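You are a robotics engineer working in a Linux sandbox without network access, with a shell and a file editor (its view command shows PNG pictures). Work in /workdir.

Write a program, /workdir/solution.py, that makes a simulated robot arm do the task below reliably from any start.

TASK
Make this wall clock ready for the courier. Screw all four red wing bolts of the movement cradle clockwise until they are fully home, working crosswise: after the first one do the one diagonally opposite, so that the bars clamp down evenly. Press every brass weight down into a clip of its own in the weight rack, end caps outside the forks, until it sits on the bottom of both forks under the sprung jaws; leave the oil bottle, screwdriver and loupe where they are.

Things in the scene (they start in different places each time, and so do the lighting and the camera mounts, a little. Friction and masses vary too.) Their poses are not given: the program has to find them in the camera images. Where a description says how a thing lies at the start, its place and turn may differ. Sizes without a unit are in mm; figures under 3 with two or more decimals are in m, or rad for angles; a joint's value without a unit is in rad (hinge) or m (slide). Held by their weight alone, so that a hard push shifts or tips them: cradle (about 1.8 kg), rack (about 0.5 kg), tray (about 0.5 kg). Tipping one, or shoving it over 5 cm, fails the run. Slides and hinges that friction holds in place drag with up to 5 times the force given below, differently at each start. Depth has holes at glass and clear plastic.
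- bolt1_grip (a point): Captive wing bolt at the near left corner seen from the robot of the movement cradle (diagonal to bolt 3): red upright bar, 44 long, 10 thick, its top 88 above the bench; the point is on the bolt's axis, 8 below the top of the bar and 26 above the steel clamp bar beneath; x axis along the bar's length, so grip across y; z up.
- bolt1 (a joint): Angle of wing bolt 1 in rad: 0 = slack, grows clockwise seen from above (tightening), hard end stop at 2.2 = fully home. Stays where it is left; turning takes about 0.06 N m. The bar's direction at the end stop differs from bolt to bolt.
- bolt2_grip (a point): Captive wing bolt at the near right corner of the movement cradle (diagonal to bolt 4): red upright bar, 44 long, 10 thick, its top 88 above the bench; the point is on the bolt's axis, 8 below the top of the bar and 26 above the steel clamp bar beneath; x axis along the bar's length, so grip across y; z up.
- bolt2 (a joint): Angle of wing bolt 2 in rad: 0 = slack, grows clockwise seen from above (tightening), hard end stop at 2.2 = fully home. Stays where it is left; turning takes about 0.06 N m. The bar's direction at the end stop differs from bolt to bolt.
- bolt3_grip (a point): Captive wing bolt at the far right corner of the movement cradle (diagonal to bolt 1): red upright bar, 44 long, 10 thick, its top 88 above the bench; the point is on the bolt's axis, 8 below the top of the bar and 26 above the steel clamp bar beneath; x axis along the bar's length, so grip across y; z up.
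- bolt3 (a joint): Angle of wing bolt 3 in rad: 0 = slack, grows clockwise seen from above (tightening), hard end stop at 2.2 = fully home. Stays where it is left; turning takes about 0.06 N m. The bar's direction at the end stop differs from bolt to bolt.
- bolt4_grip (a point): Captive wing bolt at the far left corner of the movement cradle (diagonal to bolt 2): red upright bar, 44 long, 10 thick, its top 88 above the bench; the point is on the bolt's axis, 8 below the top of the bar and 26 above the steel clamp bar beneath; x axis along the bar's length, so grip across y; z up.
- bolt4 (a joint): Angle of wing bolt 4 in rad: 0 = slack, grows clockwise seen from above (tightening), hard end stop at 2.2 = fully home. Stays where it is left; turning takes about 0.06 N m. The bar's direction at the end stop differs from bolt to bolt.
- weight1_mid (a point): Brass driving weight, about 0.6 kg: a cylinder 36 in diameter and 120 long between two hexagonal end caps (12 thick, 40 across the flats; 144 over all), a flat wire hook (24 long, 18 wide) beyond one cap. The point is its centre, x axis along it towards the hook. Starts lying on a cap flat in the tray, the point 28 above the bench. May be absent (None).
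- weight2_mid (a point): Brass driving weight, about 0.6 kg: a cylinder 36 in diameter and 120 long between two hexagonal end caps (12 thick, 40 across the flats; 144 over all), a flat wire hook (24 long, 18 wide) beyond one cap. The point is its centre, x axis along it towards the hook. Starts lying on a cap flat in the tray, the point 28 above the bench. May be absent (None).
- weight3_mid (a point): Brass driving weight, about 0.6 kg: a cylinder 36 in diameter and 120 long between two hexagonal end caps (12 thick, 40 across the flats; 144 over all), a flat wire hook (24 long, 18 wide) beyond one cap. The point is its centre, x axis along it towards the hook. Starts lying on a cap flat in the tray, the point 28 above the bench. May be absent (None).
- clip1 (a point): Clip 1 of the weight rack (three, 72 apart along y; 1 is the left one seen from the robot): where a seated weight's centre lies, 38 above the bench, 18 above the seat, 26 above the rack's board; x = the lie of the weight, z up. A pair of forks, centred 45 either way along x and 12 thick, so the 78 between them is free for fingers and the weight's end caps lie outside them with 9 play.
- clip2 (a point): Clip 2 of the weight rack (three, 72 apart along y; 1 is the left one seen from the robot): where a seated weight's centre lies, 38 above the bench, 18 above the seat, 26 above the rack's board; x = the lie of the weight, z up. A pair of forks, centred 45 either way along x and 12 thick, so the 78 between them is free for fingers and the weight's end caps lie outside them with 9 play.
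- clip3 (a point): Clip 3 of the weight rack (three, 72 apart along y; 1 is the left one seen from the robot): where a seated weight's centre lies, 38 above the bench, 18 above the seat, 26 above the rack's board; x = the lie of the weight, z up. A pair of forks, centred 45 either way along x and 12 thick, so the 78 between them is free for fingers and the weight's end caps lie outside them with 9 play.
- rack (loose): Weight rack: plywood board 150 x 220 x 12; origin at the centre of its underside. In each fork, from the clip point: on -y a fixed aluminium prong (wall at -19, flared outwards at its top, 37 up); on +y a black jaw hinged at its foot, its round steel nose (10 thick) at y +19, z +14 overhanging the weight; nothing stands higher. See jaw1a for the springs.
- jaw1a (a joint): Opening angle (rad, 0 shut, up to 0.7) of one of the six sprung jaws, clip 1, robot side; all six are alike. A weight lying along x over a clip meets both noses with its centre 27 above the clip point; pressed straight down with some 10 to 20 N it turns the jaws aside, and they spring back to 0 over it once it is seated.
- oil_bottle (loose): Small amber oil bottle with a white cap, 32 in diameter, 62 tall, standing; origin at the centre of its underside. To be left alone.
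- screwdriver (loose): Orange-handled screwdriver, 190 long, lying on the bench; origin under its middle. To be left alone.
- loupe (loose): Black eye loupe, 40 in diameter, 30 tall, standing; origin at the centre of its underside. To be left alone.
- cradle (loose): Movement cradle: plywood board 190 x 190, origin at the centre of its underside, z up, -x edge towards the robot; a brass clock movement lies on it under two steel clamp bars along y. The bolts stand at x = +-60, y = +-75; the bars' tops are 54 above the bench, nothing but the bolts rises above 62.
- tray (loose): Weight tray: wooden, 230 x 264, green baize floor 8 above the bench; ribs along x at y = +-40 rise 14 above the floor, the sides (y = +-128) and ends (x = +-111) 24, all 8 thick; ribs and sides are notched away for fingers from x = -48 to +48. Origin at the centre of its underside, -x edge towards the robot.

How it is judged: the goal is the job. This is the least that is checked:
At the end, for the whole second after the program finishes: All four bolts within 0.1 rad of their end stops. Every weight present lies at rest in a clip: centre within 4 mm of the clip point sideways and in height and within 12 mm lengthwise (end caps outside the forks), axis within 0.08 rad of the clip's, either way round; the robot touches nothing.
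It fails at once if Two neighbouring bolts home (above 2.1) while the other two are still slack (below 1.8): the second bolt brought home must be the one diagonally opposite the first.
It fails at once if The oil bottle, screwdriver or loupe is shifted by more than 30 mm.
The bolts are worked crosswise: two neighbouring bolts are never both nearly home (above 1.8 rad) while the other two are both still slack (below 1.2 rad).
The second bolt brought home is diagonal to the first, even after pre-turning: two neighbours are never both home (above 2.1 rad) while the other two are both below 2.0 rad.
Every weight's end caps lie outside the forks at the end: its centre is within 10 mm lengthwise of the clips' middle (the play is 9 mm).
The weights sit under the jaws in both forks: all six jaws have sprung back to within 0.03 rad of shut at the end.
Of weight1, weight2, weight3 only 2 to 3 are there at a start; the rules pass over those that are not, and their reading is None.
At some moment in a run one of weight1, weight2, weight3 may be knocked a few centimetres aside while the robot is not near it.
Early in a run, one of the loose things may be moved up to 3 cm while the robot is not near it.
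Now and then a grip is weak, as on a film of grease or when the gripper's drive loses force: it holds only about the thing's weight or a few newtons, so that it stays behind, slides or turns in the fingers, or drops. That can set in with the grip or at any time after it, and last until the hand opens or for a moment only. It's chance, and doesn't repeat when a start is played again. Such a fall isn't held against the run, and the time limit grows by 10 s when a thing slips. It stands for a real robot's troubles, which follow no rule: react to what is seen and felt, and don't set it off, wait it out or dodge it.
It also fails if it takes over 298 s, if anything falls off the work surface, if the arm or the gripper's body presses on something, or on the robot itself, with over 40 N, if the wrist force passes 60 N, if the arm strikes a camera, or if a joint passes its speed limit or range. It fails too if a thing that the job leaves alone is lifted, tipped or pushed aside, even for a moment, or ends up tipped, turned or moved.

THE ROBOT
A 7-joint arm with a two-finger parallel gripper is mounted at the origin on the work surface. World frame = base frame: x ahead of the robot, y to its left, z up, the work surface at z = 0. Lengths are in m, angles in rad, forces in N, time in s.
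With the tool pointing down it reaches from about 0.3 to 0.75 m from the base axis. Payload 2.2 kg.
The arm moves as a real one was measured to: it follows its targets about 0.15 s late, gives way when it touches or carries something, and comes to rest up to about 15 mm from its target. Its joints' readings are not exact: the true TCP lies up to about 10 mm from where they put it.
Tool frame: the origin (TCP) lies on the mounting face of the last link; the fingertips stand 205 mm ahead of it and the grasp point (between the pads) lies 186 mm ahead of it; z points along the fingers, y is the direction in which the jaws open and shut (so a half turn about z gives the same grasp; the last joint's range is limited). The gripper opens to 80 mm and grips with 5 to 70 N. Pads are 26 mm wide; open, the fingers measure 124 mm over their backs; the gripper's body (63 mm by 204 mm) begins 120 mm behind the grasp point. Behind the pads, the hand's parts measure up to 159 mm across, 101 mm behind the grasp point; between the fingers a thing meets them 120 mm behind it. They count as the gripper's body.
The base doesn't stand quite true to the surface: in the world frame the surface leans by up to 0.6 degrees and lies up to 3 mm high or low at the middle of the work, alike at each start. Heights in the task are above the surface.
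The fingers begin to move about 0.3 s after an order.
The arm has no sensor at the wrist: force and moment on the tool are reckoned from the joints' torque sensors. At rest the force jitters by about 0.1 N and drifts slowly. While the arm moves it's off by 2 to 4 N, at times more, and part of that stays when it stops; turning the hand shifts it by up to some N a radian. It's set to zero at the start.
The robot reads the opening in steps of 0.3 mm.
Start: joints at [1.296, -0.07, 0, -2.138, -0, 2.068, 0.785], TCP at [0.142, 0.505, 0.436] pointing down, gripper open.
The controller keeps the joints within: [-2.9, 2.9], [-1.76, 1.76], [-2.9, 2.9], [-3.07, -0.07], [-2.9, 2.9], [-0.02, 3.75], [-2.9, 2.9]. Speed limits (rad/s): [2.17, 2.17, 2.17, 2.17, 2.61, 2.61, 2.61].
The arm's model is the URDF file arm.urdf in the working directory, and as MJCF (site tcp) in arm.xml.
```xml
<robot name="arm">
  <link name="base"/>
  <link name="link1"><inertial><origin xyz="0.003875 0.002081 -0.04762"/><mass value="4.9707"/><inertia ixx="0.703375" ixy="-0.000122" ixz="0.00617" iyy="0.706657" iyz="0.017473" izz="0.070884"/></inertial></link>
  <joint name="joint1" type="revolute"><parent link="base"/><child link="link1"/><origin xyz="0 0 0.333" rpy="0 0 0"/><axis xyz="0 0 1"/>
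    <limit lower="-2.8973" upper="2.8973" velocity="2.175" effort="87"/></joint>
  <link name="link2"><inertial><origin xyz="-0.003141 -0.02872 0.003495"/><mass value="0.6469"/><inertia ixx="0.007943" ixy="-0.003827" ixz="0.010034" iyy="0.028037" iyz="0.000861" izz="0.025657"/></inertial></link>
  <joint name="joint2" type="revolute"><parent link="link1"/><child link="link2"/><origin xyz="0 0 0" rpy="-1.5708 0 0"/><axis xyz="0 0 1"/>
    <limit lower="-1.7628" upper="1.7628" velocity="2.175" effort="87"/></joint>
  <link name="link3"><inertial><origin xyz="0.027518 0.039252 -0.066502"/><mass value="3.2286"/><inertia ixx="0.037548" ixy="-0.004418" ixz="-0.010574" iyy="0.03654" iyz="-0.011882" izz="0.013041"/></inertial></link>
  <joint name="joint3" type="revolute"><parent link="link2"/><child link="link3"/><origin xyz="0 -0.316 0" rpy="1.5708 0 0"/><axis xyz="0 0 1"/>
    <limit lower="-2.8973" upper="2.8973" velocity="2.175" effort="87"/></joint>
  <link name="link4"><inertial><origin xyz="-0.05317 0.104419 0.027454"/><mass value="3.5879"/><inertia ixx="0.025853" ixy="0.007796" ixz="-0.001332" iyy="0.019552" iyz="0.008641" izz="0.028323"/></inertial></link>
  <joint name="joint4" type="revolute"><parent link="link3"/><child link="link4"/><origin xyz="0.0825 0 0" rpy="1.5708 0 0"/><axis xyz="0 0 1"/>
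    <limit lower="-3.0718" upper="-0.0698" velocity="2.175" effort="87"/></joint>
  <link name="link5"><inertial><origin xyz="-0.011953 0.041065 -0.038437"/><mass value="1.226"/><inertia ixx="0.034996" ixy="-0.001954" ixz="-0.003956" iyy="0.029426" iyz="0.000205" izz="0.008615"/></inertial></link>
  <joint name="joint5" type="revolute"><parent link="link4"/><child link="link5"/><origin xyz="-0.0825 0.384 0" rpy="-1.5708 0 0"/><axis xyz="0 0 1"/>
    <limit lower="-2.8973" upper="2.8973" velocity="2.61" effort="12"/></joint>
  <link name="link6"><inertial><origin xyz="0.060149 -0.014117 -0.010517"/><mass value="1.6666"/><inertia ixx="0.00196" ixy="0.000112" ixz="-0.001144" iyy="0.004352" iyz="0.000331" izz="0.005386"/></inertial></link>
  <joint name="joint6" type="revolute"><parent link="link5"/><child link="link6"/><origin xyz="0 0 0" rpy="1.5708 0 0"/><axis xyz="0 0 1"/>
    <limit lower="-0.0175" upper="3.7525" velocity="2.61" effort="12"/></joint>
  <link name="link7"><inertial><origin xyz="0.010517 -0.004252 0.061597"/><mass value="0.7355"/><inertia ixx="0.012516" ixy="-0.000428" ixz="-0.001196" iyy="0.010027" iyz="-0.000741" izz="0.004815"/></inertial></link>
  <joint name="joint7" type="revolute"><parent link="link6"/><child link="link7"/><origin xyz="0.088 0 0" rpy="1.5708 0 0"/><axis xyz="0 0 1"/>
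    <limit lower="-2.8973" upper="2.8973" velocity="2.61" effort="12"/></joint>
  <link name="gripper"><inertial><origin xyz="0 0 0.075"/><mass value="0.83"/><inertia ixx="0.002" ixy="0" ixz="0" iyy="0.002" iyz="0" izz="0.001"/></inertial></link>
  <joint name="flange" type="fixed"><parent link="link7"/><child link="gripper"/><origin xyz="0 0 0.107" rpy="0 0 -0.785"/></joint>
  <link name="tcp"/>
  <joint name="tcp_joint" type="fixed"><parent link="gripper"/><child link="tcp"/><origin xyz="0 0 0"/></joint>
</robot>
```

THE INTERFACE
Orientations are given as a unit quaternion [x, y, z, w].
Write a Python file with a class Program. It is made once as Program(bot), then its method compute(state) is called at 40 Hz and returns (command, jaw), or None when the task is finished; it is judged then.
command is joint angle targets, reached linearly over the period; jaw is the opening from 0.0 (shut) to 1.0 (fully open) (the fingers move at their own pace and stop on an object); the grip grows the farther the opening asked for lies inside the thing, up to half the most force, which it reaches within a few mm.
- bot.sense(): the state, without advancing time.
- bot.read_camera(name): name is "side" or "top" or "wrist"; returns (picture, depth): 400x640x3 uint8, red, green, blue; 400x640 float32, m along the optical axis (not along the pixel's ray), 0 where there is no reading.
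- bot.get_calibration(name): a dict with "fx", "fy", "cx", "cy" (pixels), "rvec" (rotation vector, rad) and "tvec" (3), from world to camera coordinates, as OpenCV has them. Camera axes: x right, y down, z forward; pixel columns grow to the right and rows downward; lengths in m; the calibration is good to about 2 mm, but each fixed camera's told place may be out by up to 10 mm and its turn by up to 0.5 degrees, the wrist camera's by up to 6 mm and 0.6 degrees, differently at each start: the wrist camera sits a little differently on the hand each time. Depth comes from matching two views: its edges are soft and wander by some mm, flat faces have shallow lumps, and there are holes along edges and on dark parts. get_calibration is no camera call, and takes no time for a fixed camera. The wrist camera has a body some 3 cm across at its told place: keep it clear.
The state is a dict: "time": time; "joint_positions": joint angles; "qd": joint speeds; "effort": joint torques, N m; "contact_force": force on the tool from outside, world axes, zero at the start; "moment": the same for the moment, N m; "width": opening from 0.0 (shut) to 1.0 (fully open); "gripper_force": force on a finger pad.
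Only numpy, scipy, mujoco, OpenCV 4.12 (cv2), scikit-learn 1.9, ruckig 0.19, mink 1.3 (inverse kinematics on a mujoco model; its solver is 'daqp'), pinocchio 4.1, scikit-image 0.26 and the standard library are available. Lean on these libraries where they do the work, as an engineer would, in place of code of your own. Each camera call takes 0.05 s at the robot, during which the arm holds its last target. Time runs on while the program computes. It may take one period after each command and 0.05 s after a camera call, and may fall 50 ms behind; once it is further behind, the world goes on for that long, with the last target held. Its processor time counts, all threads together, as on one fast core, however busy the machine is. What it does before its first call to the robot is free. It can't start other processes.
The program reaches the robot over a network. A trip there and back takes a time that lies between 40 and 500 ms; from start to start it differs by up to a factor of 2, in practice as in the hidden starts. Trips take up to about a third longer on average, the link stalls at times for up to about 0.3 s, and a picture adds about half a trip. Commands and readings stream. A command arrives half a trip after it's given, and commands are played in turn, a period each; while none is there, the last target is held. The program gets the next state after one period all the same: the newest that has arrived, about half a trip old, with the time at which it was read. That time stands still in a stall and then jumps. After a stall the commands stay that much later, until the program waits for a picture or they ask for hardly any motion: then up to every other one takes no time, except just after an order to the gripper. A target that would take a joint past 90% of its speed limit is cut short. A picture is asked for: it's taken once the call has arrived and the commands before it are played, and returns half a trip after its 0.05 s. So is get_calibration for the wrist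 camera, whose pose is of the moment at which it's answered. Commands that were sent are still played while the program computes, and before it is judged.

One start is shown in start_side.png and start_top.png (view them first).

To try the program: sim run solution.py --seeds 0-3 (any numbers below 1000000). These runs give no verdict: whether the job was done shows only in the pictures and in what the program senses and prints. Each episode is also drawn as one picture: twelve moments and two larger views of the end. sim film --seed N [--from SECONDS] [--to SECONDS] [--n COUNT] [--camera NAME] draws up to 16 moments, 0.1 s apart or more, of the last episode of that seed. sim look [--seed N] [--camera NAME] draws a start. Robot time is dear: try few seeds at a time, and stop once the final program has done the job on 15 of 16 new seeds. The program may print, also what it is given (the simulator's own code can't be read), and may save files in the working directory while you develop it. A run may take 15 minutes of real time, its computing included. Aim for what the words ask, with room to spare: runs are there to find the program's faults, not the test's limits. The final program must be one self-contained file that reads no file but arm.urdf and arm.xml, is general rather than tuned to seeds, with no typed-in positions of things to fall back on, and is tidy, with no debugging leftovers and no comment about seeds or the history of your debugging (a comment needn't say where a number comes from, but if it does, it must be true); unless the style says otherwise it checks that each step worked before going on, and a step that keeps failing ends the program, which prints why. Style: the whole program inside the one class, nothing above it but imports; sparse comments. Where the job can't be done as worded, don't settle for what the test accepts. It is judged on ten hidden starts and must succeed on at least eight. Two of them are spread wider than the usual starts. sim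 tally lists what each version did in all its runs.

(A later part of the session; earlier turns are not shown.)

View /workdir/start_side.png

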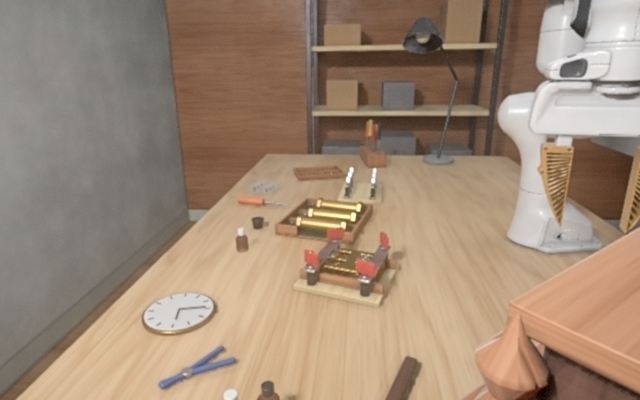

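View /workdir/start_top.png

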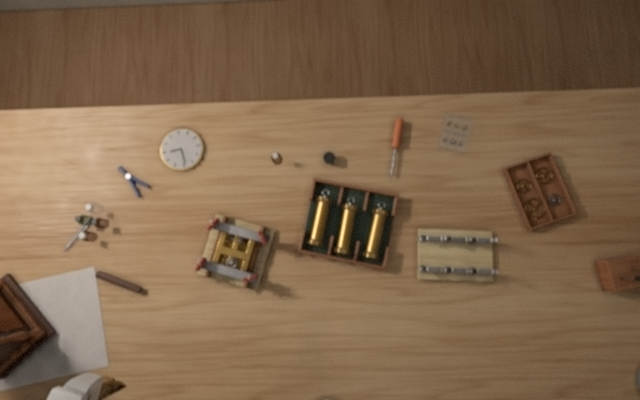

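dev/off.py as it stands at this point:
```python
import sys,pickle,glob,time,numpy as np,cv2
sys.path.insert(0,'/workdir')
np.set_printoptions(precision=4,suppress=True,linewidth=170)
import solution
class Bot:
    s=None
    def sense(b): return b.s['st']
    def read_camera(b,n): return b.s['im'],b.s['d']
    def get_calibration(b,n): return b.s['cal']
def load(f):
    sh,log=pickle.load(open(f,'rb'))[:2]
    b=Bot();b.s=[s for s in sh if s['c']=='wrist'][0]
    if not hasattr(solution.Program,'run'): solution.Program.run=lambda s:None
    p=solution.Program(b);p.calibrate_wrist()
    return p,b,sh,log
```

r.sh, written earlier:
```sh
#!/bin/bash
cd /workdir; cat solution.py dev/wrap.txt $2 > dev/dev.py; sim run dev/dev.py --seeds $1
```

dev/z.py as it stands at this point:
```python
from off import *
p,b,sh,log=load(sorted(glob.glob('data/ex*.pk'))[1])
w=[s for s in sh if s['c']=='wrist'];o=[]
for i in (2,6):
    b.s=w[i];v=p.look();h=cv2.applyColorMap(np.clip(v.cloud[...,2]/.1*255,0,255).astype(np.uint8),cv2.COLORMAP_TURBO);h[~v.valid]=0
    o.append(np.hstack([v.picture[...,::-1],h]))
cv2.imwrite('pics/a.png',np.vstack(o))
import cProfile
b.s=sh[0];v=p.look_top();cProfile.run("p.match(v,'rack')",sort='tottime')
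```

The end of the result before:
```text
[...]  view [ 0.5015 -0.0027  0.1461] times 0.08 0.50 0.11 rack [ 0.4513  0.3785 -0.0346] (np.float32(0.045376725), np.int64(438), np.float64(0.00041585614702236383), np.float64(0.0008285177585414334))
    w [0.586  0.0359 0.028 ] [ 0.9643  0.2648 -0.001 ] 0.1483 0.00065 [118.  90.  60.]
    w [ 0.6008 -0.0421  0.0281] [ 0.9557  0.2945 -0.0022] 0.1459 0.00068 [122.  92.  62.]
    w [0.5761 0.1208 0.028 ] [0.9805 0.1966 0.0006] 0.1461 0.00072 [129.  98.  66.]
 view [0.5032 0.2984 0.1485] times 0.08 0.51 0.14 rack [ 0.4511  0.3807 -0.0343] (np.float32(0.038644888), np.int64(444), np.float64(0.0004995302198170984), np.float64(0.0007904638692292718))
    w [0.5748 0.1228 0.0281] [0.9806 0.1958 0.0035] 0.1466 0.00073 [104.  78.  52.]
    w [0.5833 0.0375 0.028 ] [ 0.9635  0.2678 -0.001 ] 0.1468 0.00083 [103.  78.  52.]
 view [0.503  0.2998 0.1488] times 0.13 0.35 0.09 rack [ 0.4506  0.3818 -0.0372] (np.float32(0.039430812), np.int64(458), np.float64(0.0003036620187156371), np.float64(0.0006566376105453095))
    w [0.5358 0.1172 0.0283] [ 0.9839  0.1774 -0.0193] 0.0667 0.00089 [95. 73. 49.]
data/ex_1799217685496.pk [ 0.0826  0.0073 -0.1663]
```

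```bash
cd /workdir; time dev/r.sh 1
```

```text
seed 1: ran (136.14 s, 2.26 s of it while the program computed)
  peaks (forces smoothed over 0.04 s; joint_speed as a share of its limit): {'wrist_N': 22.06, 'joint_speed': 0.55}
  printed:
     23.5 s  bolt 1: [ 0.3443 -0.2632 -2.8118] -> [ 0.3449 -0.2608  1.378 ], True, 2.155
     23.5 s  bolt 1 is home after 2.09 rad
     42.4 s  bolt 3: [ 0.4887 -0.3876 -2.4565] -> [ 0.4833 -0.3932  2.0059], True, 1.902
     42.4 s  bolt 3 is home after 1.82 rad
     62.5 s  bolt 2: [ 0.3605 -0.3966 -0.5037] -> [ 0.363  -0.3965 -2.7474], True, 2.305
     62.5 s  bolt 2 is home after 2.24 rad
     79.4 s  bolt 4: [ 0.4846 -0.2471 -0.8348] -> [ 0.4864 -0.2494 -2.5557], True, 1.767
     79.4 s  bolt 4 is home after 1.72 rad
     88.3 s    weight [0.5755 0.1235 0.0281] [0.9805 0.1966 0.0006] 0.1459 grasp [-0.   -0.    0.01] 0.056 4
     97.0 s    held [-2.6535  0.2211 12.9137] [1.     0.0021 0.001 ] 0.1490 rack [ 0.4511  0.3805 -0.0355] (np.float32(0.04653074), np.int64(490), np.float64(0.00014607390925731593), np.float64(0.0008002411344467767))
    102.5 s    pressed [-0.0469  0.7691 -0.5808] 14.2 lead -0.0223
    107.3 s    rack [ 0.4515  0.3809 -0.0374] (np.float32(0.1007941), np.int64(458), np.float64(0.0003279262261108326), np.float64(0.0007900884050273583)) clip 0 [ 2.3103 70.9177  0.0477] [ 1.     -0.0017  0.0012] 0.1466
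    107.3 s  1 of 3 weights seated
    111.6 s    weight [0.5677 0.0563 0.028 ] [0.9691 0.2468 0.0014] 0.1473 grasp [-0.   -0.    0.01] 0.056 3
    120.9 s    held [-1.2519  0.2914 12.7308] [1.     0.0001 0.0043] 0.1501 rack [ 0.452   0.3805 -0.0372] (np.float32(0.11567511), np.int64(391), np.float64(0.00015613866808816316), np.float64(0.0006971817474093373))
    127.0 s    pressed [-0.0861  0.5927 -0.99  ] 14.1 lead -0.0212
    Stopped at 134 s: can't make out the rack
    data/r_1799219185878.pk
seed 1 drawn, picture: /workdir/pics/film_4_1.png
1 run

real	7m5.399s
user	0m0.045s
sys	0m0.025s
```

View /workdir/pics/film_4_1.png

```bash
cd /workdir; cat > dev/plot.py <<'E'
from off import *
def plot(series,t,name,W=1700,H=170):
    rows=[]
    for lab,ys in series:
        im=np.full((H,W,3),255,np.uint8);ys=np.atleast_2d(np.array(ys).T if np.ndim(ys)>1 and len(ys)==len(t) else ys);lo,hi=np.nanmin(ys),np.nanmax(ys)+1e-9
        X=(t-t[0])/(t[-1]-t[0])*(W-70)+65
        st=1 if t[-1]-t[0]<30 else 5
        for s in range(int(t[0])+1,int(t[-1])+1):
            if s%st==0:
                x=int((s-t[0])/(t[-1]-t[0])*(W-70)+65);im[:,x]=225;cv2.putText(im,str(s),(x,H-3),0,.35,(0,0,0))
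        for u in np.linspace(0,1,5):
            y=int(H-12-u*(H-24));im[y,65:]=225;cv2.putText(im,'%.3f'%(lo+u*(hi-lo)),(0,y+4),0,.4,(0,0,0))
        for y,c in zip(ys,((0,0,220),(0,150,0),(220,0,0),(0,0,0))):
            cv2.polylines(im,[np.c_[X,H-12-(y-lo)/(hi-lo)*(H-24)].astype(np.int32)],False,c,1,cv2.LINE_AA)
        cv2.putText(im,lab,(75,14),0,.5,(0,0,0));im[-1]=0;rows.append(im)
    cv2.imwrite(name,np.vstack(rows))
if __name__=='__main__':
    f=sys.argv[1];t0,t1=map(float,sys.argv[2:4])
    sh,log=pickle.load(open(f,'rb'));L=[l for l in log if t0<=l[0]['time']<=t1];t=np.array([l[0]['time'] for l in L]);g=lambda k:np.array([l[0][k] for l in L])
    P=np.array([l[7] for l in L]);D=np.array([l[8] for l in L])
    plot([('q7, des',np.c_[g('joint_positions')[:,6],[l[4][6] for l in L]]),('qd7',g('qd')[:,6]),('Mz',g('moment')[:,2]),('F',g('contact_force')),('width mm',g('width')*80),('grip',g('gripper_force')),('z, des',np.c_[P[:,2],D[:,2]]),('err mm',np.clip((P-D)*1000,-6,6))],t,sys.argv[4] if len(sys.argv)>4 else 'pics/a.png')
E
python dev/plot.py data/r_1799219185878.pk 6 44; python dev/plot.py data/r_1799219185878.pk 86 107 pics/b.png
```

View /workdir/pics/a.png

View /workdir/pics/b.png

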